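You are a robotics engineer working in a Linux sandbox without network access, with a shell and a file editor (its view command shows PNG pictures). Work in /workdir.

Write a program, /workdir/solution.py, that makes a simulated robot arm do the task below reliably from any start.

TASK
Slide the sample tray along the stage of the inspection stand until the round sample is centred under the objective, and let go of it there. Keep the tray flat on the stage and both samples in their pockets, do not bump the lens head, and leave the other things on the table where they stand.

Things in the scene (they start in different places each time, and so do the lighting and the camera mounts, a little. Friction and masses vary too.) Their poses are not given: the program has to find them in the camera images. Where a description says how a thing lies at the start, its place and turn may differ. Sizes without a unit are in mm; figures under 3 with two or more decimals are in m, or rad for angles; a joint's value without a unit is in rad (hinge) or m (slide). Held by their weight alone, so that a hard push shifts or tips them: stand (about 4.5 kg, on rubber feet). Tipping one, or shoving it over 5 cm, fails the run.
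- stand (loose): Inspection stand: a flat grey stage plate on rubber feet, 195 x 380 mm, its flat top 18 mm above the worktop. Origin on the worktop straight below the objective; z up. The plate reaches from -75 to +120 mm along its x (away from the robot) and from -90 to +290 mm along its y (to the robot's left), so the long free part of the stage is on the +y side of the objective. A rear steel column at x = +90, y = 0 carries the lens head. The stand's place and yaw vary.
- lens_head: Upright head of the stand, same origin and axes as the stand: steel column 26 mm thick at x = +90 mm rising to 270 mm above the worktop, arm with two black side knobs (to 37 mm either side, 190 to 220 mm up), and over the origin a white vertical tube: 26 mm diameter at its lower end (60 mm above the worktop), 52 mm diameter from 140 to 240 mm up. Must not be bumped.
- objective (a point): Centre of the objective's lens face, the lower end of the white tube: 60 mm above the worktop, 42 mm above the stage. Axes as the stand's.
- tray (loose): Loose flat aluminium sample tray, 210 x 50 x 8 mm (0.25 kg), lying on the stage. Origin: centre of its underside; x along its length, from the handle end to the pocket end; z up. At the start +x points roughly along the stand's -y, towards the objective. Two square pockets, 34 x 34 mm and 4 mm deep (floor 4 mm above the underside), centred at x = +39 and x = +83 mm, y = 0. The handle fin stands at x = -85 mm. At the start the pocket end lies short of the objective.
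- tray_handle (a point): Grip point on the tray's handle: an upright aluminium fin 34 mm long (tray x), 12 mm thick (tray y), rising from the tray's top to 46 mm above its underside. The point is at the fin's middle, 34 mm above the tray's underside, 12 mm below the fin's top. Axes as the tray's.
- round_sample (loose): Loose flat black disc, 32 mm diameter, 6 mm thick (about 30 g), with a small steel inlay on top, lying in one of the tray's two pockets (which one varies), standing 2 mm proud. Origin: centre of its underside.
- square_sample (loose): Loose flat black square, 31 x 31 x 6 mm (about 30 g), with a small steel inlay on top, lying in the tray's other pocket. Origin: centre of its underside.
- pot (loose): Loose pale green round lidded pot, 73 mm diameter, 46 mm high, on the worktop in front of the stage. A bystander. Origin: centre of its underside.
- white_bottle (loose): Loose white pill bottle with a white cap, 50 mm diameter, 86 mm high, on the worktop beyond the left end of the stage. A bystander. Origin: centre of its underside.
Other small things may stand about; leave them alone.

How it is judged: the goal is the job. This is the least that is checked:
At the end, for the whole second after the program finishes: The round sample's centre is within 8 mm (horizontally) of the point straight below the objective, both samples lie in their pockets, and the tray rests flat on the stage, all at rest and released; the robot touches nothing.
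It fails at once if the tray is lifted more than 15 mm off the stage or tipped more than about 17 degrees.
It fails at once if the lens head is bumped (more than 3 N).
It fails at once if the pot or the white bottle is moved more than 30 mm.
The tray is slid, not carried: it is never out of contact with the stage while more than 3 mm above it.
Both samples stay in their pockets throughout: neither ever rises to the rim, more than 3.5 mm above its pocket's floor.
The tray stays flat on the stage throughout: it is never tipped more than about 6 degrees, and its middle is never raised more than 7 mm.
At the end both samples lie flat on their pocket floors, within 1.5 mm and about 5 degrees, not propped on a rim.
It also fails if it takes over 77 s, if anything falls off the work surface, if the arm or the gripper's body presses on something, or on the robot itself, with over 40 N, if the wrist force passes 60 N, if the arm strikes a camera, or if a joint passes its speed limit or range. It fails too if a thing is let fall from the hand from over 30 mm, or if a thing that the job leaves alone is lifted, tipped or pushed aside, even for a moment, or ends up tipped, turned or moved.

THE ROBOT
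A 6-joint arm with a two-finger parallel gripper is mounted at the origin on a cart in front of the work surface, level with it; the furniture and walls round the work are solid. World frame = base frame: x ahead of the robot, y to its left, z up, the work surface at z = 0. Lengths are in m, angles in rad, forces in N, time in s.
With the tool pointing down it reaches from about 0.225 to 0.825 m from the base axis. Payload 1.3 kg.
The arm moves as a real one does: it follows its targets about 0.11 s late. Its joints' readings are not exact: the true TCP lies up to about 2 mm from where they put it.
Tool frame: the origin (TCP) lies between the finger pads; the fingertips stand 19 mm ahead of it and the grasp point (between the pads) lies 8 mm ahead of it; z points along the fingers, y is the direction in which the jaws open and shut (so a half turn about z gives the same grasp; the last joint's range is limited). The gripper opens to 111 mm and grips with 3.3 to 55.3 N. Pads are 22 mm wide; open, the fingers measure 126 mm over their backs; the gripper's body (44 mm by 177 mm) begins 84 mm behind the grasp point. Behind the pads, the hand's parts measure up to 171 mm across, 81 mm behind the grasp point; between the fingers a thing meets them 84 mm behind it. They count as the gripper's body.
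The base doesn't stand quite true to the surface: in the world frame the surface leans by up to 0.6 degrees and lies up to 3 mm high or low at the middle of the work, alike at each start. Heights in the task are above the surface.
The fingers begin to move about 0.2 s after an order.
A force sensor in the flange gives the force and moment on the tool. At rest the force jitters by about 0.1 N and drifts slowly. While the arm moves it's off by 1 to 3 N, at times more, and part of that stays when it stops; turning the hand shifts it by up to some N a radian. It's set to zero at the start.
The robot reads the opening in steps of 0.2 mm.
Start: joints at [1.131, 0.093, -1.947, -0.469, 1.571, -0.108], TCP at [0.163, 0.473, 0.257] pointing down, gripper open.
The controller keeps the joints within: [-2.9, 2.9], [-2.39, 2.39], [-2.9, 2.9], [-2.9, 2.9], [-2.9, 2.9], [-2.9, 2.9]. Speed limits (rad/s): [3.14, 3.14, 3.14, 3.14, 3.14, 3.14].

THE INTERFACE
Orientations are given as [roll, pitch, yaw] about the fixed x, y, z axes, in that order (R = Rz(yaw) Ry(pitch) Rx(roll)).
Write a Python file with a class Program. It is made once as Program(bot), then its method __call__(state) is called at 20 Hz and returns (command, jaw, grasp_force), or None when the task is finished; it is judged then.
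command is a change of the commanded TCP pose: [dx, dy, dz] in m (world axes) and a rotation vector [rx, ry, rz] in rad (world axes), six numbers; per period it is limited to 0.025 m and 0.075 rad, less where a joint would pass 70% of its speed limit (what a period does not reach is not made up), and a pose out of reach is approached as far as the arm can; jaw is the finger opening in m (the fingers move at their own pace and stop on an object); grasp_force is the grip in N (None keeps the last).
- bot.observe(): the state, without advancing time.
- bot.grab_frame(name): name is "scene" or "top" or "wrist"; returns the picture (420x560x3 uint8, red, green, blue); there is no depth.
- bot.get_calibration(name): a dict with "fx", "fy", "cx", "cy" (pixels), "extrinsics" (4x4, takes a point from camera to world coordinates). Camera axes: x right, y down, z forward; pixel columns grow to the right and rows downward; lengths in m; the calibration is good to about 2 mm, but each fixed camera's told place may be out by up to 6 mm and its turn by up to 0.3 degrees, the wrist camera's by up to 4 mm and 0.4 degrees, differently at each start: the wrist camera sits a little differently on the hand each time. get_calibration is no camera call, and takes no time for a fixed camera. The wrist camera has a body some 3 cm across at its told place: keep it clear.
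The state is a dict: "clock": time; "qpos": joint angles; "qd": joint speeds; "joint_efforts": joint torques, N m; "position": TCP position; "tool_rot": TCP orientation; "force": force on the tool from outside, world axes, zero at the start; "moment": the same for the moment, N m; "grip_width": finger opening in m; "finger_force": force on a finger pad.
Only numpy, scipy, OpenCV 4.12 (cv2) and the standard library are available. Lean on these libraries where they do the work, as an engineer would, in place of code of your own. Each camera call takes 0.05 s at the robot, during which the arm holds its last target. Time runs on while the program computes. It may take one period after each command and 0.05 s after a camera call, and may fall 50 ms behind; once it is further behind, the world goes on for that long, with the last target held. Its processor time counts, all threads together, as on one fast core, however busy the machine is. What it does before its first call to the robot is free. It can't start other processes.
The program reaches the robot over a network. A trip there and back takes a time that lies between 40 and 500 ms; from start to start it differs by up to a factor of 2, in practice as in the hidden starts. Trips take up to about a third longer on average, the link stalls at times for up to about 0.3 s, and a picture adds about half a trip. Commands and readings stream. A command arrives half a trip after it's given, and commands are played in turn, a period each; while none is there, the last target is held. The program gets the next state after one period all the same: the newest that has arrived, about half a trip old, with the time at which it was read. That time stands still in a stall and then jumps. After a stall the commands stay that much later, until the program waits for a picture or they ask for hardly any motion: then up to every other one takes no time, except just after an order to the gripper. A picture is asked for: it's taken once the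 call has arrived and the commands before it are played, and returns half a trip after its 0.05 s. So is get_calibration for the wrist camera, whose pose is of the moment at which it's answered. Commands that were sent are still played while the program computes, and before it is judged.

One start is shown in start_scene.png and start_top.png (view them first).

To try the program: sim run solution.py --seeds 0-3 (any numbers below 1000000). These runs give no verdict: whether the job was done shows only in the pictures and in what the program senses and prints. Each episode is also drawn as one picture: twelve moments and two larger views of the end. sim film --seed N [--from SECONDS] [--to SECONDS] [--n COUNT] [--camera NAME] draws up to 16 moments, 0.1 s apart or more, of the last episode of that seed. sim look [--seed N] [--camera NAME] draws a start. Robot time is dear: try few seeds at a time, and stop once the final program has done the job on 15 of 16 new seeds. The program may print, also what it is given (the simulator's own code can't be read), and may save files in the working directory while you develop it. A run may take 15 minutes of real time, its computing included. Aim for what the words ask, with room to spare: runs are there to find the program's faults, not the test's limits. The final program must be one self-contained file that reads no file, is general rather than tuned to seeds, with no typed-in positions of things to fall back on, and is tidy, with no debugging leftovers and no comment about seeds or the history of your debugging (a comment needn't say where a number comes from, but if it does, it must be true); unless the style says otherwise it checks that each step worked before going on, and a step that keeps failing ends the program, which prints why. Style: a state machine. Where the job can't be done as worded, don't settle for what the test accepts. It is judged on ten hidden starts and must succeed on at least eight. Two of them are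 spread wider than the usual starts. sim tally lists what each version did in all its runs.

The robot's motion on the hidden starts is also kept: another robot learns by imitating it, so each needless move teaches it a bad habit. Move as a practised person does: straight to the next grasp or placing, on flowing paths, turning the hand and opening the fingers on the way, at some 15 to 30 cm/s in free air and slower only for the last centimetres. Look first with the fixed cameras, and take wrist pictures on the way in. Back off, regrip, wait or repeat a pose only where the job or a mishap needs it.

View /workdir/start_scene.png

View /workdir/start_top.png

```bash
cd /workdir; ls -la; sim --help; sim run --help; sim look --help; sim film --help; nproc; python3 -c "import cv2,scipy,numpy;print(cv2.__version__,scipy.__version__,numpy.__version__)"
```

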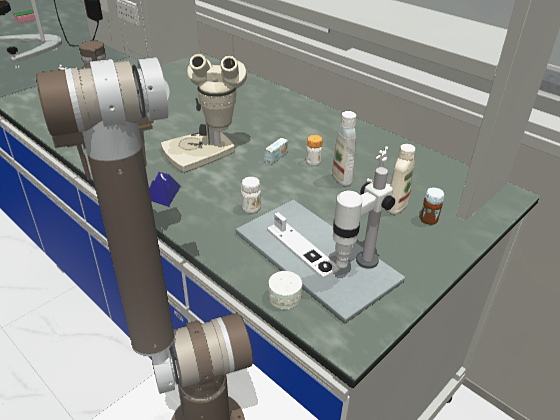

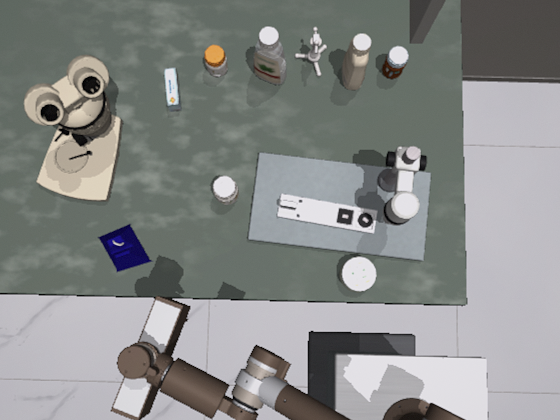

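```text
total 620
drwxr-xr-x  3 agent agent   4096 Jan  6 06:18 .
drwxr-xr-x 23 root  root    4096 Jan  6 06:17 ..
drwxr-xr-x  2 agent agent   4096 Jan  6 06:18 pics
-rw-r--r--  1 agent agent 327243 Jan  1  1970 start_scene.png
-rw-r--r--  1 agent agent 294442 Jan  1  1970 start_top.png
usage: sim [-h] {run,look,film,tally} ...

positional arguments:
  {run,look,film,tally}

options:
  -h, --help            show this help message and exit
usage: sim run [-h] [--seeds SEEDS] [--film] program

positional arguments:
  program

options:
  -h, --help     show this help message and exit
  --seeds SEEDS
  --film
usage: sim look [-h] [--seed SEED] [--camera CAMERA]

options:
  -h, --help       show this help message and exit
  --seed SEED
  --camera CAMERA
usage: sim film [-h] [--seed SEED] [--from START] [--to STOP] [--n N]
                [--camera CAMERA]

options:
  -h, --help       show this help message and exit
  --seed SEED
  --from START
  --to STOP
  --n N
  --camera CAMERA
4
4.12.0 1.16.1 2.3.5
```

```bash
cd /workdir; for s in 0 1 2 3 4 5; do sim look --seed $s --camera top; done; sim look --seed 0 --camera wrist; sim look --seed 0; ls pics
cat > grab.py <<'E'
import numpy as np, pickle, time, os
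class Program:
    def __init__(s,bot):
        s.bot=bot
    def __call__(s,st):
        d={'st':st}
        for n in ('top','scene','wrist'):
            d[n]=s.bot.grab_frame(n); d[n+'_cal']=s.bot.get_calibration(n)
            print(n,d[n+'_cal'],s.bot.observe()['clock'])
        print(st)
        os.makedirs('data',exist_ok=True)
        pickle.dump(d,open('data/g%d.pkl'%(time.time()*1000),'wb'))
        return None
E
sim run grab.py --seeds 0-1; ls data pics
```

```text
picture: /workdir/pics/look_1.png
picture: /workdir/pics/look_2.png
picture: /workdir/pics/look_3.png
picture: /workdir/pics/look_4.png
picture: /workdir/pics/look_5.png
picture: /workdir/pics/look_6.png
picture: /workdir/pics/look_7.png
picture: /workdir/pics/look_8.png
look_1.png
look_2.png
look_3.png
look_4.png
look_5.png
look_6.png
look_7.png
look_8.png
seed 0: ran (3.74 s)
  peaks (forces smoothed over 0.04 s; joint_speed as a share of its limit): {'wrist_N': 0.03, 'joint_speed': 0.0}
  printed:
    top {'fx': 643.52950059833, 'fy': 643.52950059833, 'cx': 278.0525847558744, 'cy': 204.14752436394073, 'extrinsics': array([[ 2.63142994e-03, -9.89053696e-01,  1.47532581e-01,
             2.82225998e-01],
           [-9.99996116e-01, -2.73812925e-03, -5.20136861e-04,
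             3.16092480e-01],
           [ 9.18406560e-04, -1.47530639e-01, -9.89057060e-01,
             1.36628267e+00],
           [ 0.00000000e+00,  0.00000000e+00,  0.00000000e+00,
             1.00000000e+00]])} 0.475
    scene {'fx': 535.9681615420994, 'fy': 535.9681615420994, 'cx': 269.61888670173335, 'cy': 208.85971413467954, 'extrinsics': array([[ 0.675663  , -0.46490492,  0.5721389 , -0.29963629],
           [-0.73646124, -0.39067405,  0.55226681, -0.43782546],
           [-0.03323174, -0.79450438, -0.60634845,  0.85912895],
           [ 0.        ,  0.        ,  0.        ,  1.        ]])} 1.1667
    wrist {'fx': 387.5269264147378, 'fy': 387.5269264147378, 'cx': 281.45968686128657, 'cy': 210.43852474085733, 'extrinsics': array([[ 0.94728181, -0.30817685, -0.08765955,  0.17300588],
           [-0.32035019, -0.91589261, -0.24190181,  0.53862014],
           [-0.0057382 ,  0.25723094, -0.96633292,  0.39844718],
           [ 0.        ,  0.        ,  0.        ,  1.        ]])} 2.2417
    {'clock': 0.0, 'qpos': array([ 1.13565739,  0.09281942, -1.95405945, -0.45964832,  1.57587768,
           -0.10764717]), 'qd': array([ 0.00221561, -0.00128247, -0.00185349, -0.00093576, -0.00018639,
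           -0.00033078]), 'joint_efforts': array([-7.99209174e-02, -1.64551150e+01,  7.98553981e+00, -1.59191793e+00,
           -4.25395666e-03,  3.05718340e-03]), 'position': array([0.15803753, 0.4698317 , 0.2528592 ]), 'tool_rot': array([-3.13477491,  0.01579316,  1.24331664]), 'force': array([0., 0., 0.]), 'moment': array([-7.59758902e-05, -1.06900505e-03,  6.46652271e-04]), 'finger_force': 0.0, 'grip_width': 0.1111}
seed 1: ran (4.28 s)
  peaks (forces smoothed over 0.04 s; joint_speed as a share of its limit): {'wrist_N': 0.03, 'joint_speed': 0.0}
  printed:
    top {'fx': 643.52950059833, 'fy': 643.52950059833, 'cx': 278.0525847558744, 'cy': 204.14752436394073, 'extrinsics': array([[-0.01912886, -0.99220095,  0.12317212,  0.28196659],
           [-0.99981229,  0.01860379, -0.00541171,  0.30540731],
           [ 0.00307803, -0.12325252, -0.99237057,  1.36178792],
           [ 0.        ,  0.        ,  0.        ,  1.        ]])} 0.5583
    scene {'fx': 535.9681615420994, 'fy': 535.9681615420994, 'cx': 269.61888670173335, 'cy': 208.85971413467954, 'extrinsics': array([[ 0.68362433, -0.44452989,  0.57883586, -0.28344442],
           [-0.7297713 , -0.40594659,  0.55012836, -0.41944378],
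           [-0.00957206, -0.79849893, -0.60192012,  0.86169183],
           [ 0.        ,  0.        ,  0.        ,  1.        ]])} 1.375
    wrist {'fx': 387.5269264147378, 'fy': 387.5269264147378, 'cx': 281.45968686128657, 'cy': 210.43852474085733, 'extrinsics': array([[ 0.94728263, -0.30817402, -0.08766065,  0.17300667],
           [-0.32034772, -0.91589401, -0.24189978,  0.53861971],
           [-0.00574064,  0.25722935, -0.96633333,  0.39845071],
           [ 0.        ,  0.        ,  0.        ,  1.        ]])} 2.7167
    {'clock': 0.0, 'qpos': array([ 1.13567933,  0.09283953, -1.95409005, -0.45967015,  1.57588387,
           -0.10758914]), 'qd': array([ 0.00081078, -0.00029217, -0.00155387, -0.00017482,  0.00372281,
            0.00144179]), 'joint_efforts': array([-7.82639497e-02, -1.64651347e+01,  7.98932158e+00, -1.59078319e+00,
            4.18958206e-03,  7.11630113e-03]), 'position': array([0.15802371, 0.46983062, 0.25283877]), 'tool_rot': array([-3.13476657,  0.01582159,  1.24328059]), 'force': array([0., 0., 0.]), 'moment': array([0.01239038, 0.00825977, 0.00466883]), 'finger_force': 0.0, 'grip_width': 0.1111}
2 run
data:
g1799216353391.pkl
g1799216354229.pkl

pics:
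look_1.png
look_2.png
look_3.png
look_4.png
look_5.png
look_6.png
look_7.png
look_8.png
```

```bash
cd /workdir; python3 -c "
import cv2,numpy as np
I=[cv2.imread('pics/look_%d.png'%i) for i in range(1,9)]
print([i.shape for i in I])
I=[cv2.resize(i,(560,420)) for i in I]
cv2.imwrite('m.png',np.vstack([np.hstack(I[0:3]),np.hstack(I[3:6]),np.hstack([I[6],I[7],I[7]*0])]))
import pickle,glob
d=pickle.load(open(sorted(glob.glob('data/g*'))[0],'rb'))
cv2.imwrite('z.png',np.hstack([cv2.resize(d['top'][120:330,220:470,::-1],None,fx=4,fy=4,interpolation=cv2.INTER_CUBIC),cv2.resize(d['scene'][130:340,200:450,::-1],None,fx=4,fy=4,interpolation=cv2.INTER_CUBIC)]))
"
```

View /workdir/m.png

View /workdir/z.png

```text
[(420, 560, 3), (420, 560, 3), (420, 560, 3), (420, 560, 3), (420, 560, 3), (420, 560, 3), (420, 560, 3), (420, 560, 3)]
```

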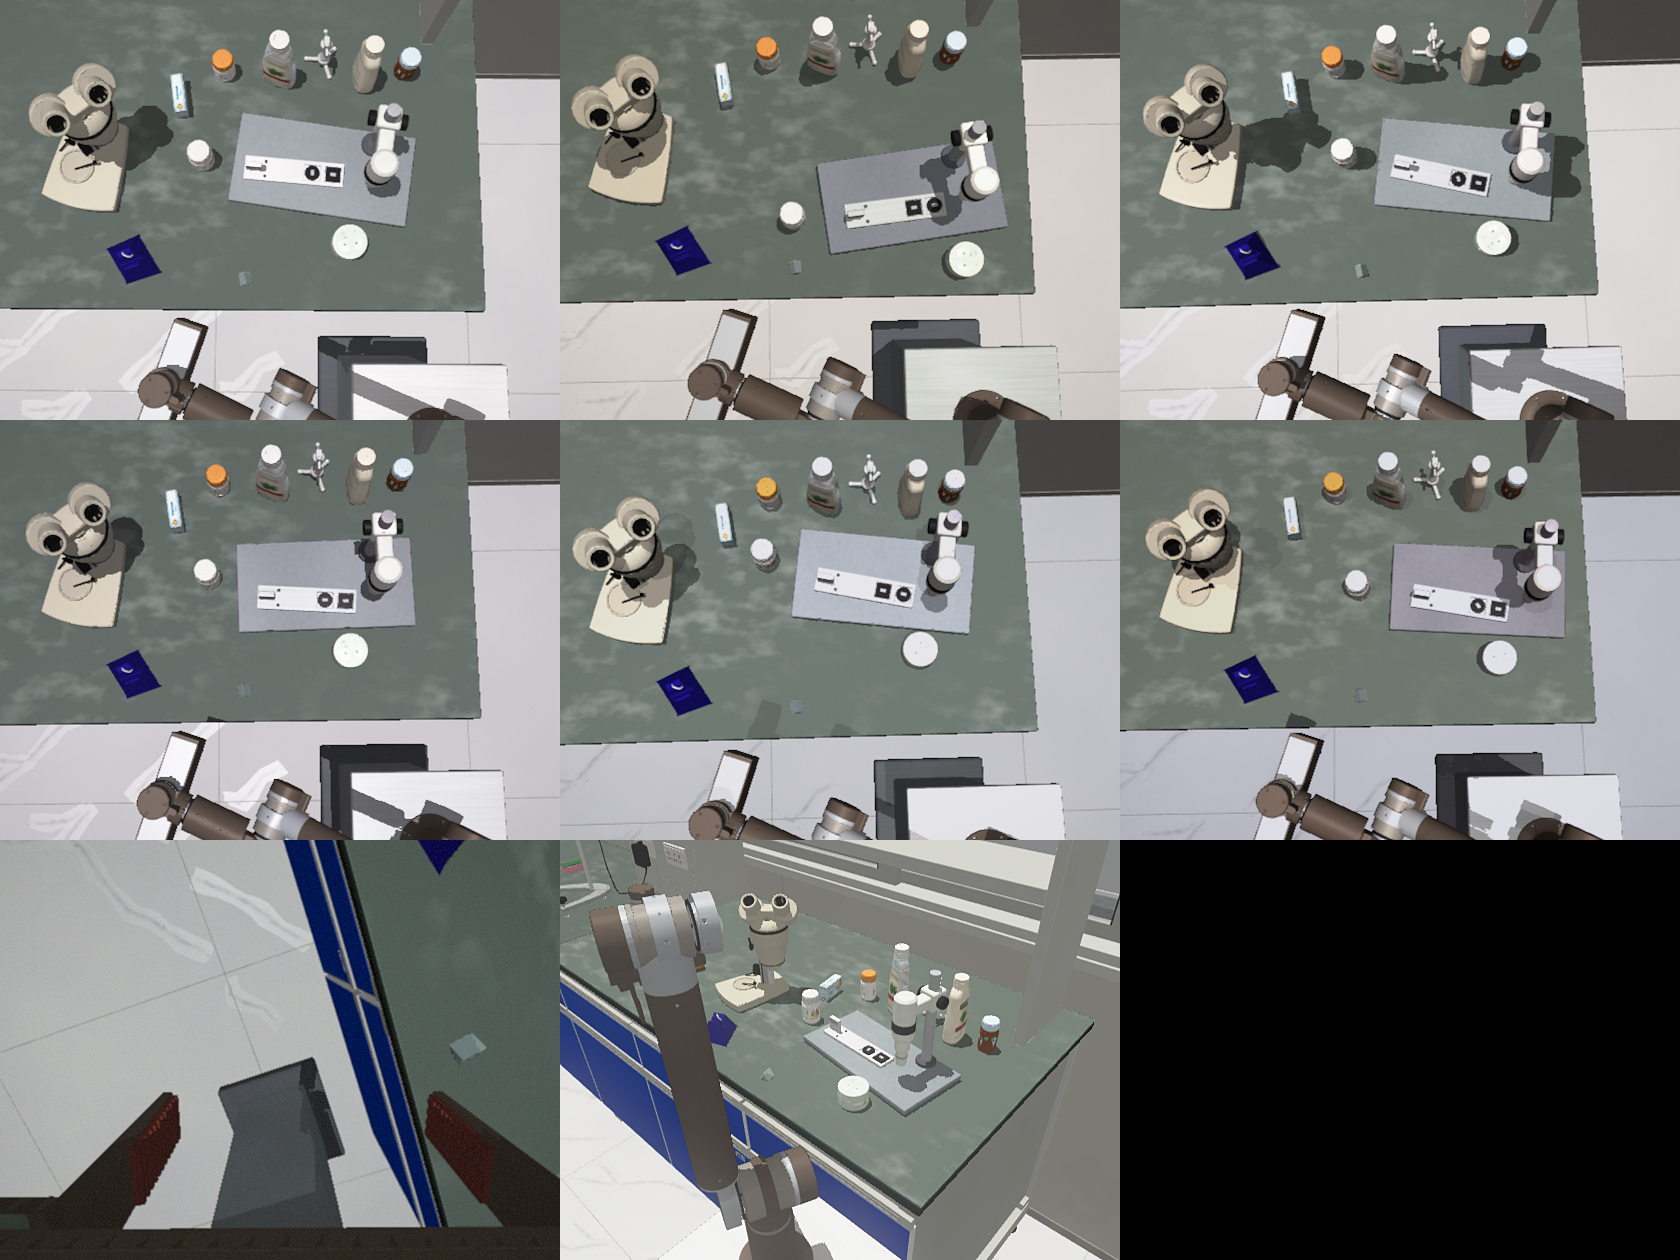

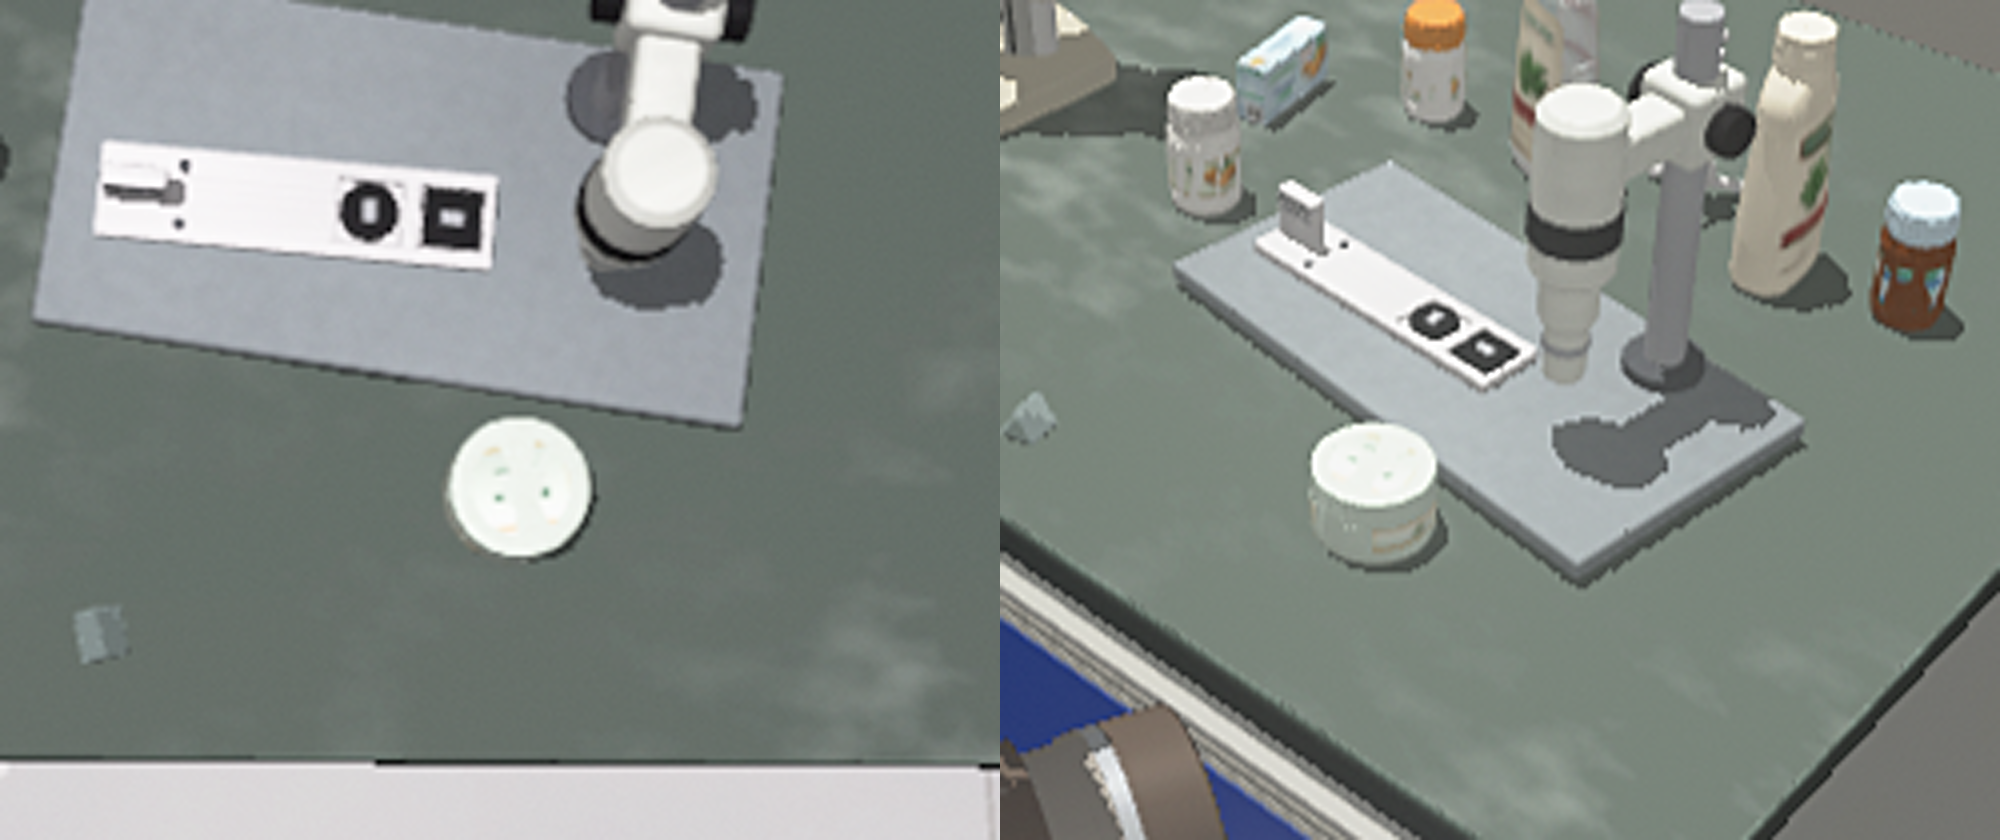

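```bash
cd /workdir; cat > vis.py <<'E'
import cv2
import numpy as np
from scipy.ndimage import gaussian_filter1d, map_coordinates
from scipy.optimize import least_squares
from scipy.spatial.transform import Rotation

STAGE_Z = 0.018
STAGE_BOX = (-0.075, 0.120, -0.090, 0.290)
TRAY_Z = STAGE_Z + 0.008
TRAY_BOX = (-0.105, 0.105, -0.025, 0.025)
POCKETS_X = (0.039, 0.083)
SAMPLE_Z = STAGE_Z + 0.010
HANDLE_X = -0.085

def rot2(a):
    return np.array([[np.cos(a), -np.sin(a)], [np.sin(a), np.cos(a)]])
def to_world(pose, p):
    return np.asarray(p) @ rot2(pose[2]).T + pose[:2]
def to_local(pose, p):
    return (np.asarray(p) - pose[:2]) @ rot2(pose[2])

class View:
    def __init__(self, image, cal, extrinsics=None):
        self.image=image
        self.bright = np.log(image[..., 2].astype(np.float32) + 10)
        K = np.array([[cal['fx'], 0, cal['cx']], [0, cal['fy'], cal['cy']], [0, 0, 1]])
        E = cal['extrinsics'] if extrinsics is None else extrinsics
        self.P = K @ np.linalg.inv(E)[:3]
        self.eye = E[:3,3]
    def homography(self, z):
        return np.column_stack([self.P[:, 0], self.P[:, 1], self.P[:, 2] * z + self.P[:, 3]])
    def pixels(self, xy, z):
        H=self.homography(z)
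        q = xy @ H[:, :2].T + H[:, 2]
        return q[..., :2] / q[..., 2:]
    def sample(self, xy, z):
        uv = self.pixels(xy, z)
        return map_coordinates(self.bright, [uv[..., 1], uv[..., 0]], order=1, cval=np.nan)
    def plan(self, frame, z, half, cell):
        n=int(2*half/cell)+1
        A = np.eye(3); A[:2,:2]=rot2(frame[2])*cell; A[:2,2]=to_world(frame,[-half,-half])
        return cv2.warpPerspective(self.bright, self.homography(z)@A, (n,n), flags=cv2.INTER_LINEAR|cv2.WARP_INVERSE_MAP, borderMode=cv2.BORDER_REPLICATE)

def search(view, centre, half, z, yaws, cell, corner, score):
    best=(-np.inf,None)
    for yaw in yaws:
        frame=np.array([*centre,yaw])
        _,v,_,loc=cv2.minMaxLoc(score(view.plan(frame,z,half,cell)))
        if v>best[0]:
            best=(v,np.array([*to_world(frame,np.array(loc)*cell-half-corner),yaw]))
    return best

def find_tray(view):
    cell=0.003
    x,y=np.meshgrid(np.arange(-38,39)*cell,np.arange(-11,12)*cell)
    t=np.where((abs(x)<TRAY_BOX[1])&(abs(y)<TRAY_BOX[3]),1.0,0.6)
    for px in POCKETS_X:
        r=np.hypot(x-px,y)
        t[(r<0.016)&(r>0.005)]=0
    t=cv2.GaussianBlur(t.astype(np.float32),(0,0),0.7)
    return search(view,(0.5,0.15),0.48,TRAY_Z,np.radians(np.arange(-135,-44,3)),cell,np.array([x[0,0],y[0,0]]),lambda im:cv2.matchTemplate(im,t,cv2.TM_CCOEFF_NORMED))

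def find_stage(view,tray):
    cell=0.0025
    w=round((STAGE_BOX[1]-STAGE_BOX[0])/cell); h=round((STAGE_BOX[3]-STAGE_BOX[2])/cell)
    def score(im):
        gx=np.tanh(cv2.Sobel(im,-1,1,0)/0.4); gy=np.tanh(cv2.Sobel(im,-1,0,1)/0.4)
        sx=cv2.blur(gx,(1,h),anchor=(0,0)); sy=cv2.blur(gy,(w,1),anchor=(0,0))
        return (sx[:-h,:-w]-sx[:-h,w:]+sy[:-h,:-w]-sy[h:,:-w])/4
    return search(view,tray[:2],0.33,STAGE_Z,tray[2]+np.pi/2+np.radians(np.arange(-25,25.1,1)),cell,np.array([STAGE_BOX[0],STAGE_BOX[2]]),score)

def outline(box, step=0.004):
    x0,x1,y0,y1=box
    P=[];N=[]
    for a,b,n in (((x0,y0),(x0,y1),(-1,0)),((x1,y0),(x1,y1),(1,0)),((x0,y0),(x1,y0),(0,-1)),((x0,y1),(x1,y1),(0,1))):
        k=max(int(np.hypot(b[0]-a[0],b[1]-a[1])/step),20)
        p=np.linspace(a,b,k+2)[1:-1]
        P.append(p);N.append(np.tile(n,(k,1)))
    return np.vstack(P),np.vstack(N).astype(float)

def fit_outline(view,box,z,pose,reaches,blur,free_z=False,dbg=None):
    pts,nor=outline(box)
    par=np.array([*pose,z])
    for reach in reaches:
        s=np.linspace(-reach,reach,41); ds=s[1]-s[0]
        prof=view.sample(to_world(par,pts[:,None]+nor[:,None]*s[:,None]),par[3])
        seen=np.isfinite(prof).all(1)
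        prof=np.exp(np.nan_to_num(prof))
        drop=-gaussian_filter1d(prof,blur/ds,axis=1,order=1,mode='nearest')/prof.mean(1,keepdims=True)*blur/ds*2.5
        k=drop.argmax(1); i=np.arange(len(k))
        ok=seen&(k>1)&(k<39)&(drop[i,k]>0.05)
        k=np.clip(k,1,39)
        a,b,c=drop[i,k-1],drop[i,k],drop[i,k+1]
        off=s[k]+ds*0.5*(a-c)/np.minimum(a-2*b+c,-1e-9)
        uv=view.pixels(to_world(par,pts+nor*off[:,None]),par[3])[ok]
        def res(p):
            zz=p[3] if free_z else z
            q=np.c_[uv,np.ones(len(uv))]@np.linalg.inv(view.homography(zz)).T
            return ((to_local(p,q[:,:2]/q[:,2:])-pts[ok])*nor[ok]).sum(1)
        sol=least_squares(lambda p:np.r_[res(p),(p[3]-z)*0.3],par,loss='cauchy',f_scale=max(reach/8,blur/2),x_scale=[1,1,10,1])
        par=sol.x
    r=res(par)
    if dbg is not None:
        dbg.update(uv=uv,r=r,n=nor[ok],p=pts[ok])
    return par,(abs(r)<1.5*blur).sum()/len(pts)

def roundness(view,tray):
    out=[]
    for px in POCKETS_X:
        c=np.array([[1,1],[1,-1],[-1,1],[-1,-1]])*0.0135+[px,0]
        m=np.array([[1,0],[0,-1],[0,1],[-1,0]])*0.012+[px,0]
        out.append(np.mean(view.sample(to_world(tray,c),SAMPLE_Z))-np.mean(view.sample(to_world(tray,m),SAMPLE_Z)))
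    return out
E
cat > t1.py <<'E'
from vis import *
import pickle,glob,time
D=[pickle.load(open(f,'rb')) for f in sorted(glob.glob('data/g*'))]
V=[View(d['top'],d['top_cal']) for d in D]+[View(cv2.imread(f)[...,::-1].copy(),D[0]['top_cal']) for f in ['pics/look_%d.png'%i for i in range(1,7)]+['start_top.png']]
O=[]
np.set_printoptions(precision=4,suppress=True)
for j,v in enumerate(V):
    t0=time.process_time()
    s,t=find_tray(v); s2,st=find_stage(v,t)
    d1={};d2={}
    t,q=fit_outline(v,TRAY_BOX,TRAY_Z,t,(0.01,0.005),0.001,dbg=d1)
    st,q2=fit_outline(v,STAGE_BOX,STAGE_Z,st,(0.01,0.005),0.001,dbg=d2)
    print(round(s,2),round(s2,2),t,round(q,2),st,round(q2,2),np.array(roundness(v,t)),to_local(st,t[:2]),np.degrees(t[2]-st[2])+90,time.process_time()-t0)
    for d in d1,d2:
        print('    ',[ (round(1e3*np.median(d['r'][(d['n']==n).all(1)]),2)) for n in ((-1,0),(1,0),(0,-1),(0,1))])
    if j<2:
        vs=View(D[j]['scene'],D[j]['scene_cal'])
        ts,q=fit_outline(vs,TRAY_BOX,TRAY_Z,t[:3],(0.02,0.01,0.005),0.001)
        ss,q2=fit_outline(vs,STAGE_BOX,STAGE_Z,st[:3],(0.02,0.01,0.005),0.001)
        print('  scene',ts,q,ss,q2,to_local(ss,ts[:2]),np.degrees(ts[2]-ss[2])+90)
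    im=cv2.resize(v.image[...,::-1],None,fx=3,fy=3,interpolation=cv2.INTER_CUBIC)
    for d in d1,d2:
        for u,r in zip(d['uv'],d['r']): cv2.circle(im,tuple(np.round(u*3+1).astype(int)),1,(0,255,0) if abs(r)<.0015 else (0,0,255),-1)
    O.append(im[300:800,660:1360])
cv2.imwrite('m.png',np.vstack([np.hstack(O[i:i+3]) for i in (0,3,6)]))
E
python3 t1.py
```

View /workdir/m.png

```text
0.81 0.92 [ 0.5541  0.283  -1.6598  0.026 ] 1.0 [ 0.5245  0.1248 -0.1494  0.018 ] 0.51 [1.564 0.206] [0.0057 0.1608] 3.463035851560008 0.621546718
     [np.float64(0.58), np.float64(0.26), np.float64(0.33), np.float64(0.13)]
     [np.float64(-0.21), np.float64(-2.32), np.float64(-2.24), np.float64(-0.2)]
  scene [ 0.5509  0.2811 -1.6634  0.026 ] 0.8333333333333334 [ 0.5206  0.1245 -0.1525  0.018 ] 0.5909090909090909 [0.0062 0.1594] 3.43204080801884
0.82 0.82 [ 0.4341  0.1792 -1.4615  0.026 ] 0.99 [0.4587 0.0424 0.1348 0.018 ] 0.49 [0.2091 1.3963] [-0.006   0.1389] -1.4640998040042348 0.5303250190000002
     [np.float64(-0.65), np.float64(-0.23), np.float64(-0.27), np.float64(-0.17)]
     [np.float64(-0.21), np.float64(-3.0), np.float64(-0.36), np.float64(-3.39)]
  scene [ 0.441   0.1685 -1.4658  0.026 ] 0.7638888888888888 [0.4636 0.0322 0.1309 0.018 ] 0.6118881118881119 [-0.0047  0.1381] -1.483717250832484
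0.81 0.92 [ 0.5541  0.283  -1.6599  0.026 ] 1.0 [ 0.5248  0.1268 -0.1495  0.018 ] 0.51 [1.585  0.2099] [0.0057 0.1588] 3.458648541416693 0.49250455000000004
     [np.float64(0.6), np.float64(0.26), np.float64(0.34), np.float64(0.15)]
     [np.float64(-0.21), np.float64(-2.35), np.float64(-0.25), np.float64(-2.22)]
0.8 0.93 [ 0.471   0.1952 -1.4398  0.026 ] 0.98 [0.4985 0.0569 0.1579 0.018 ] 0.91 [0.2    1.4208] [-0.0054  0.1409] -1.5440373620169652 0.37890492399999953
     [np.float64(0.23), np.float64(0.16), np.float64(0.02), np.float64(0.0)]
     [np.float64(-0.35), np.float64(-0.89), np.float64(-0.72), np.float64(-0.28)]
0.8 0.66 [ 0.5457  0.2276 -1.7768  0.026 ] 0.88 [ 0.5323  0.0786 -0.091   0.018 ] 0.5 [1.5923 0.2957] [-0.0002  0.1496] -6.586311004207204 0.3934818139999994
     [np.float64(-2.48), np.float64(-0.32), np.float64(-0.43), np.float64(-0.34)]
     [np.float64(-0.1), np.float64(-3.99), np.float64(-0.08), np.float64(-4.5)]
0.82 0.68 [ 0.5372  0.2559 -1.6171  0.026 ] 1.0 [0.5547 0.1117 0.0422 0.018 ] 0.5 [1.0825 0.1407] [-0.0113  0.1448] -5.070720442833206 0.40708041600000033
     [np.float64(-0.73), np.float64(-0.26), np.float64(-0.06), np.float64(-0.04)]
     [np.float64(-0.06), np.float64(-3.8), np.float64(-4.49), np.float64(-0.08)]
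0.74 0.94 [ 0.5625  0.2593 -1.7508  0.026 ] 0.99 [ 0.5477  0.1194 -0.0961  0.018 ] 0.49 [0.254  1.4735] [0.0013 0.1407] -4.807596217596398 0.4128861539999997
     [np.float64(0.37), np.float64(0.47), np.float64(-0.08), np.float64(-0.06)]
     [np.float64(-0.26), np.float64(-2.77), np.float64(-2.88), np.float64(-0.18)]
0.78 0.49 [ 0.5295  0.1867 -1.7331  0.026 ] 0.85 [ 0.5358  0.0403 -0.0455  0.018 ] 0.5 [1.3519 0.0914] [-0.0129  0.146 ] -6.69647749684755 0.4144729440000008
     [np.float64(-3.84), np.float64(-0.18), np.float64(-0.73), np.float64(-0.5)]
     [np.float64(0.0), np.float64(2.6), np.float64(nan), np.float64(0.03)]
0.81 0.46 [ 0.4641  0.2145 -1.746   0.026 ] 0.84 [ 0.4512  0.0927 -0.1179  0.018 ] 0.49 [0.2735 1.4542] [-0.0015  0.1225] -3.281421029675215 0.4132357129999997
     [np.float64(-4.09), np.float64(-0.15), np.float64(-0.53), np.float64(-0.73)]
     [np.float64(-0.1), np.float64(-4.36), np.float64(-0.02), np.float64(nan)]
numpy/_core/fromnumeric.py:3860: RuntimeWarning: Mean of empty slice.
  return _methods._mean(a, axis=axis, dtype=dtype,
numpy/_core/_methods.py:144: RuntimeWarning: invalid value encountered in scalar divide
  ret = ret.dtype.type(ret / rcount)
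```

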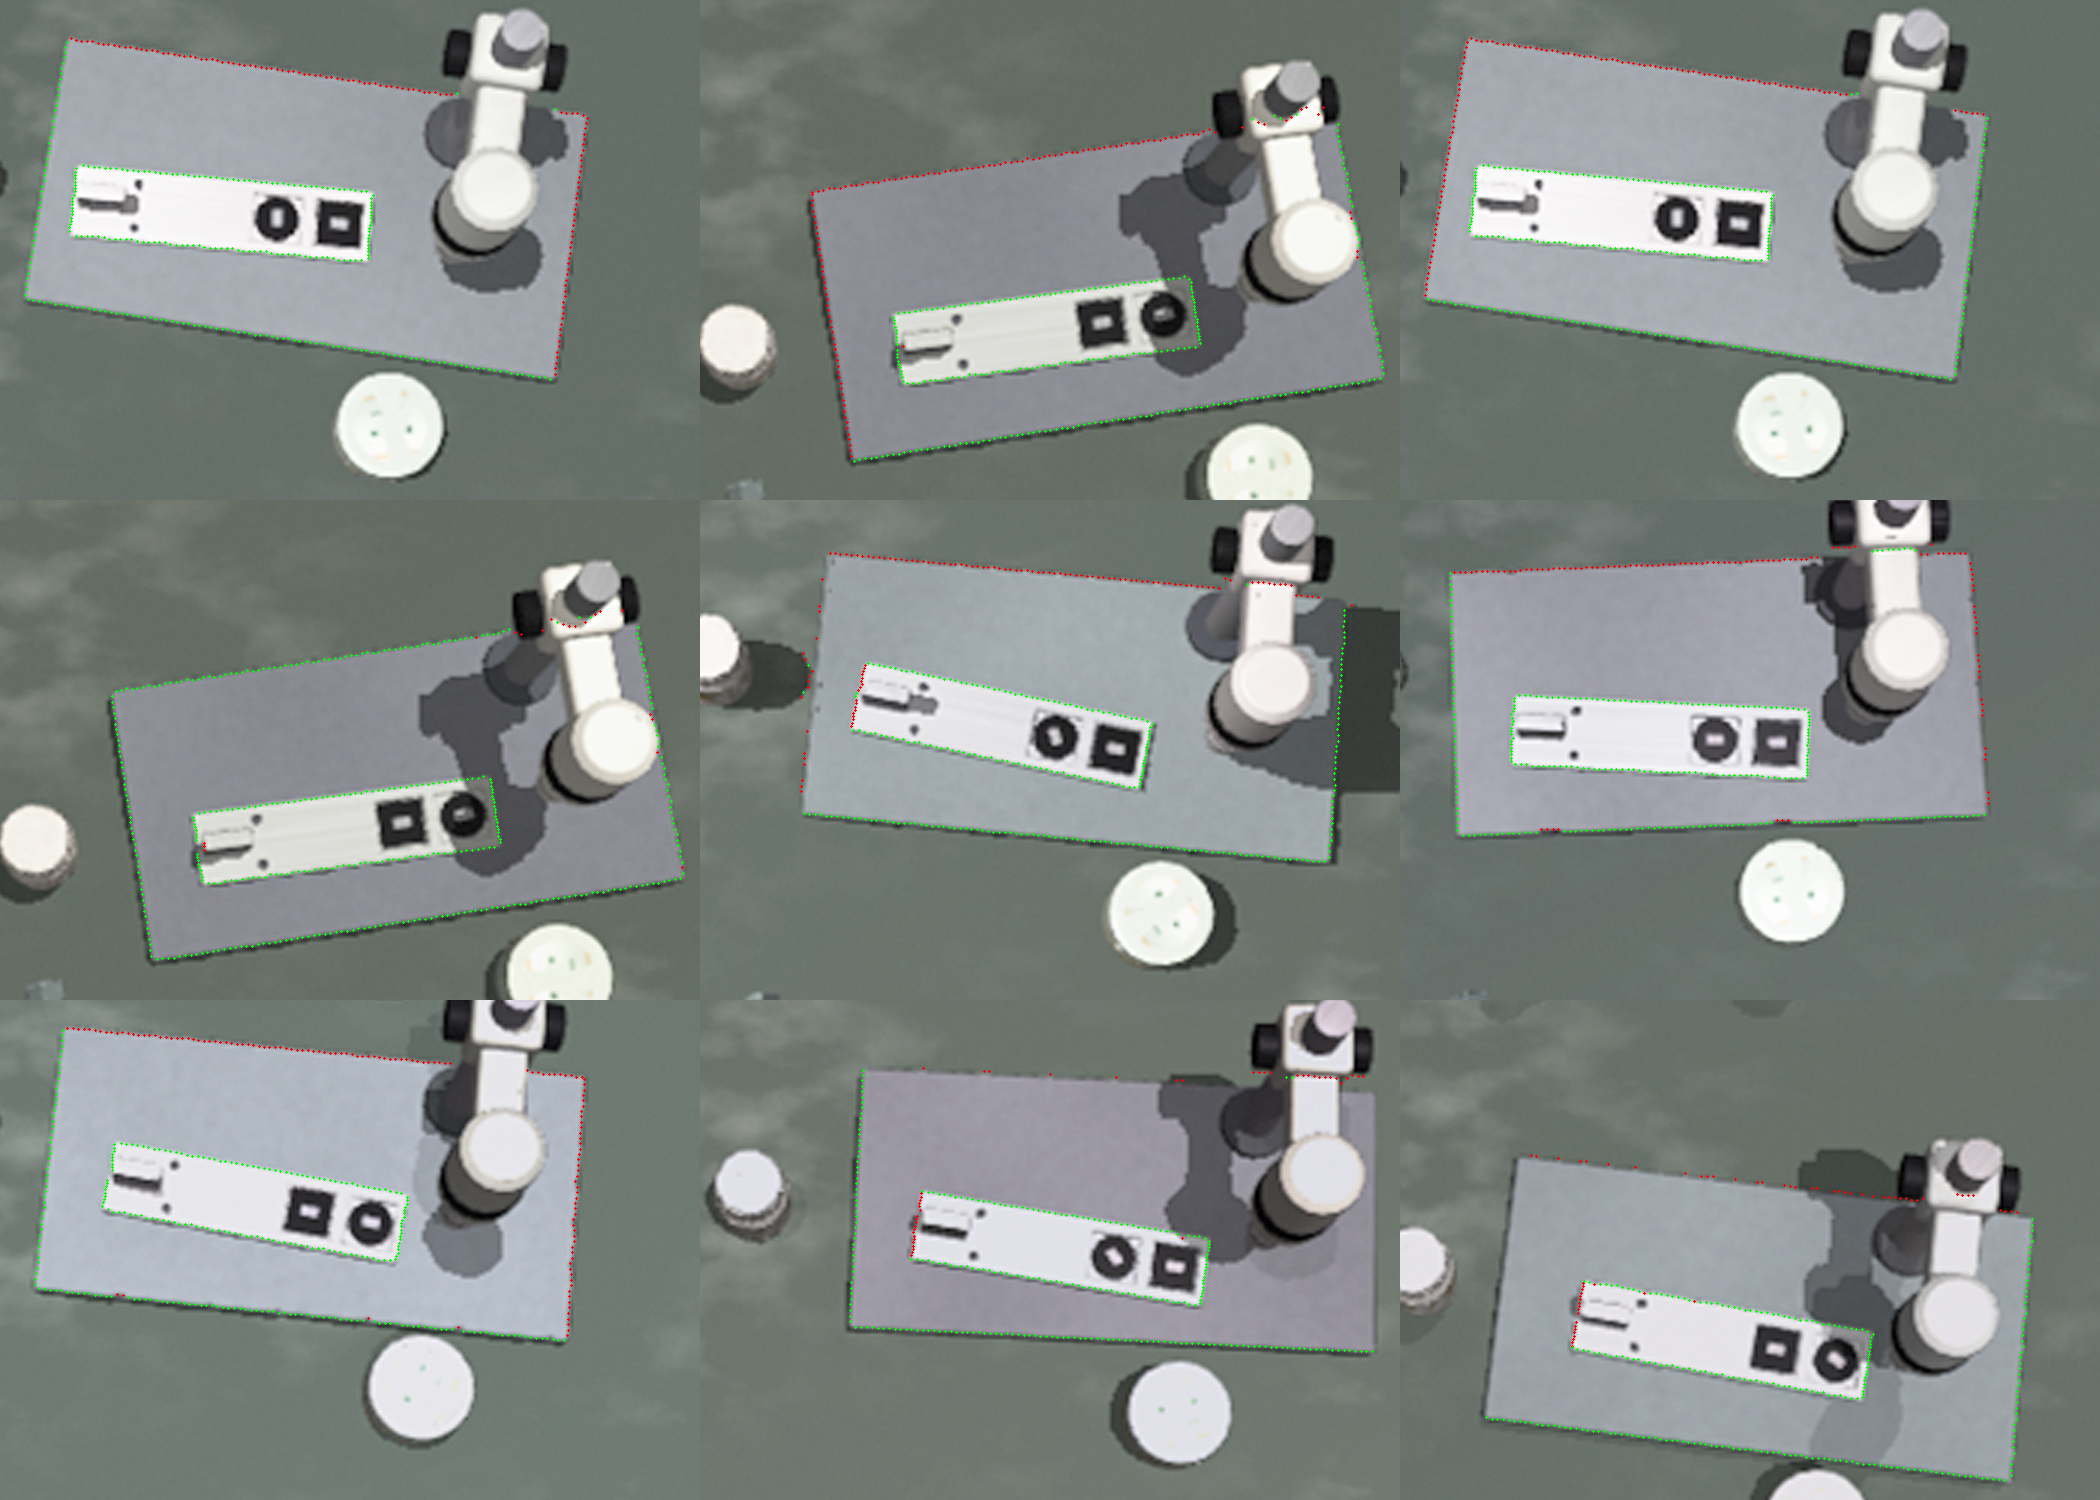

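```bash
cd /workdir; python3 - <<'E'
s=open('vis.py').read()
s=s.replace("par=np.array([*pose,z])","par=np.array([*pose[:3],z,0.0])")
s=s.replace("zz=p[3] if free_z else z","zz=p[3]")
s=s.replace("*nor[ok]).sum(1)","*nor[ok]).sum(1)+p[4]")
s=s.replace("np.r_[res(p),(p[3]-z)*0.3]","np.r_[res(p),(p[3]-z)*(0.1 if free_z else 10),p[4]*0.5]").replace("[1,1,10,1]","[1,1,10,1,1]")
open('vis.py','w').write(s)
open('proto.py','w').write(s+'''
import pickle,time
def ease(t): return t**3*(10-15*t+6*t*t)
class Program:
    def __init__(s,bot):
        s.bot=bot; s.g=s.run(); s.log=[]; s.d={}; s.jaw=0.111; s.ph='start'
    def __call__(s,st):
        s.st=st
        if not s.log:
            s.p=st['position'].copy(); s.R=Rotation.from_euler('xyz',st['tool_rot'])
        s.log.append((s.ph,st,s.p.copy()))
        return next(s.g,None)
    def go(s,p,R):
        c=np.r_[p-s.p,(R*s.R.inv()).as_rotvec()]; s.p=p.copy(); s.R=R
        return c,s.jaw,15.0
    def move(s,p,R,T):
        p0=s.p.copy();R0=s.R; rv=(R*R0.inv()).as_rotvec(); n=int(T*20)
        for i in range(1,n+1):
            u=ease(i/n); yield s.go(p0+(p-p0)*u,Rotation.from_rotvec(rv*u)*R0)
    def hold(s,n):
        for i in range(n): yield s.go(s.p,s.R)
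    def snap(s,tag):
        d={}
        for n in ('wrist','top','scene'):
            d[n]=s.bot.grab_frame(n); d[n+'_st']=s.bot.observe(); d[n+'_cal']=s.bot.get_calibration(n)
        d['st']=s.bot.observe()
        print(tag,d['st']['clock'],d['st']['position']-s.p,d['wrist_st']['position']-s.p,d['st']['force'],d['st']['grip_width'],(Rotation.from_euler('xyz',d['st']['tool_rot'])*s.R.inv()).as_rotvec())
        s.d[tag]=d; return d
    def run(s):
        np.set_printoptions(precision=4,suppress=True)
        d=s.snap('start'); v=View(d['top'],d['top_cal'])
        _,t=find_tray(v); _,st=find_stage(v,t)
        t,q=fit_outline(v,TRAY_BOX,TRAY_Z,t,(0.01,0.005),0.001)
        st,q2=fit_outline(v,STAGE_BOX,STAGE_Z,st,(0.01,0.005),0.001)
        px=POCKETS_X[int(np.argmax(roundness(v,t)))]
        print(t,q,st,q2,px)
        R=Rotation.from_euler('xyz',[np.pi,0,t[2]+np.pi])
        s.jaw=0.06; s.ph='app'
        yield from s.move(np.r_[to_world(t,[HANDLE_X,0]),0.17],R,2.0)
        d=s.snap('view'); w=View(d['wrist'],d['wrist_cal'])
        t2,q=fit_outline(w,TRAY_BOX,TRAY_Z,t,(0.02,0.008,0.004),0.0007,free_z=True)
        print(t2,q)
        R=Rotation.from_euler('xyz',[np.pi,0,t2[2]+np.pi]); s.ph='down'
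        yield from s.move(np.r_[to_world(t2,[HANDLE_X,0]),0.059],R,1.1)
        s.snap('pre')
        s.jaw=0.0; s.ph='close'
        yield from s.hold(30)
        s.snap('grasp')
        dl=st[:2]-to_world(t,[px,0]); s.ph='slide'
        yield from s.move(s.p+np.r_[dl,0],R,2.0)
        yield from s.hold(10)
        s.snap('end'); s.ph='press'
        yield from s.move(s.p+[0,0,-0.001],R,0.5)
        yield from s.hold(15)
        yield from s.move(s.p+[0,0,0.001],R,0.5)
        yield from s.hold(15)
        s.jaw=0.05; s.ph='open'
        yield from s.hold(20); s.ph='up'
        yield from s.move(s.p+[0,0,0.08],R,1.0)
        s.snap('done')
        s.d['log']=s.log
        pickle.dump(s.d,open('data/p%d.pkl'%(time.time()*1000),'wb'))
''')
E
sim run proto.py --seeds 0-1
```

```text
seed 0: ran (27.67 s, 0.1 s of it while the program computed)
  peaks (forces smoothed over 0.04 s; joint_speed as a share of its limit): {'wrist_N': 1.61, 'joint_speed': 0.27}
  printed:
    start 2.25 [-0. -0.  0.] [-0. -0.  0.] [ 0.0667  0.1289 -0.235 ] 0.1111 [ 0. -0. -0.]
    [ 0.5541  0.2831 -1.6601  0.026  -0.0003] 1.0 [ 0.5236  0.126  -0.1491  0.018   0.0012] 0.9370629370629371 0.039
    view 6.7917 [0.0026 0.0063 0.0046] [0.0055 0.0016 0.0049] [-1.5336  0.212   0.0225] 0.059994 [ 0.0153 -0.0081  0.002 ]
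    [ 0.5542  0.3548 -1.6467  0.0241 -0.0003] 0.4791666666666667
    pre 10.3333 [0.005  0.0029 0.0044] [0.0048 0.0033 0.0051] [-1.7314  0.1628  0.2035] 0.059994 [ 0.0153 -0.0078 -0.0045]
    grasp 14.2667 [0.005  0.0029 0.0043] [0.005  0.0029 0.0044] [-2.115   0.0802  0.3181] 0.000404 [ 0.0152 -0.0078 -0.0045]
    end 19.2083 [0.0049 0.0029 0.0047] [0.0048 0.003  0.0047] [-1.9784  0.9692 -0.5237] 0.000404 [ 0.0154 -0.0082 -0.0042]
    done 26.1583 [0.0049 0.0028 0.0046] [0.0046 0.0025 0.0038] [-1.9334  0.1025  0.0153] 0.050096 [ 0.0152 -0.0078 -0.0045]
seed 1: ran (30.82 s, 0.07 s of it while the program computed)
  peaks (forces smoothed over 0.04 s; joint_speed as a share of its limit): {'wrist_N': 1.83, 'joint_speed': 0.35}
  printed:
    start 2.7 [ 0. -0.  0.] [ 0. -0.  0.] [-0.155   0.1833  0.1805] 0.1111 [-0. -0.  0.]
    [ 0.4342  0.1791 -1.4618  0.026   0.0003] 0.9930555555555556 [0.4575 0.0405 0.1344 0.018  0.0017] 0.9230769230769231 0.083
    view 7.7917 [0.0048 0.0029 0.0046] [0.0053 0.0014 0.0046] [0.9076 1.4002 0.0174] 0.059994 [ 0.0164 -0.005  -0.004 ]
    [ 0.4253  0.251  -1.4557  0.0269  0.0001] 0.4722222222222222
    pre 11.85 [0.0049 0.0028 0.0043] [0.0043 0.0037 0.0049] [1.6145 1.4443 0.131 ] 0.059994 [ 0.0162 -0.0046 -0.0044]
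    grasp 16.3083 [0.0049 0.0028 0.0043] [0.0049 0.0028 0.0043] [1.3805 1.5411 0.1401] 0.000404 [ 0.0161 -0.0046 -0.0044]
    end 21.775 [0.0049 0.0029 0.0047] [0.0049 0.0029 0.0047] [1.3157 1.9916 0.0249] 0.000404 [ 0.0166 -0.0051 -0.0042]
    done 29.2583 [0.0049 0.0027 0.0046] [0.0047 0.0026 0.0044] [ 1.5231  1.3754 -0.3264] 0.050096 [ 0.0164 -0.0047 -0.0045]
seed 0 drawn, picture: /workdir/pics/film_4_0.png
seed 1 drawn, picture: /workdir/pics/film_4_1.png
2 run
```

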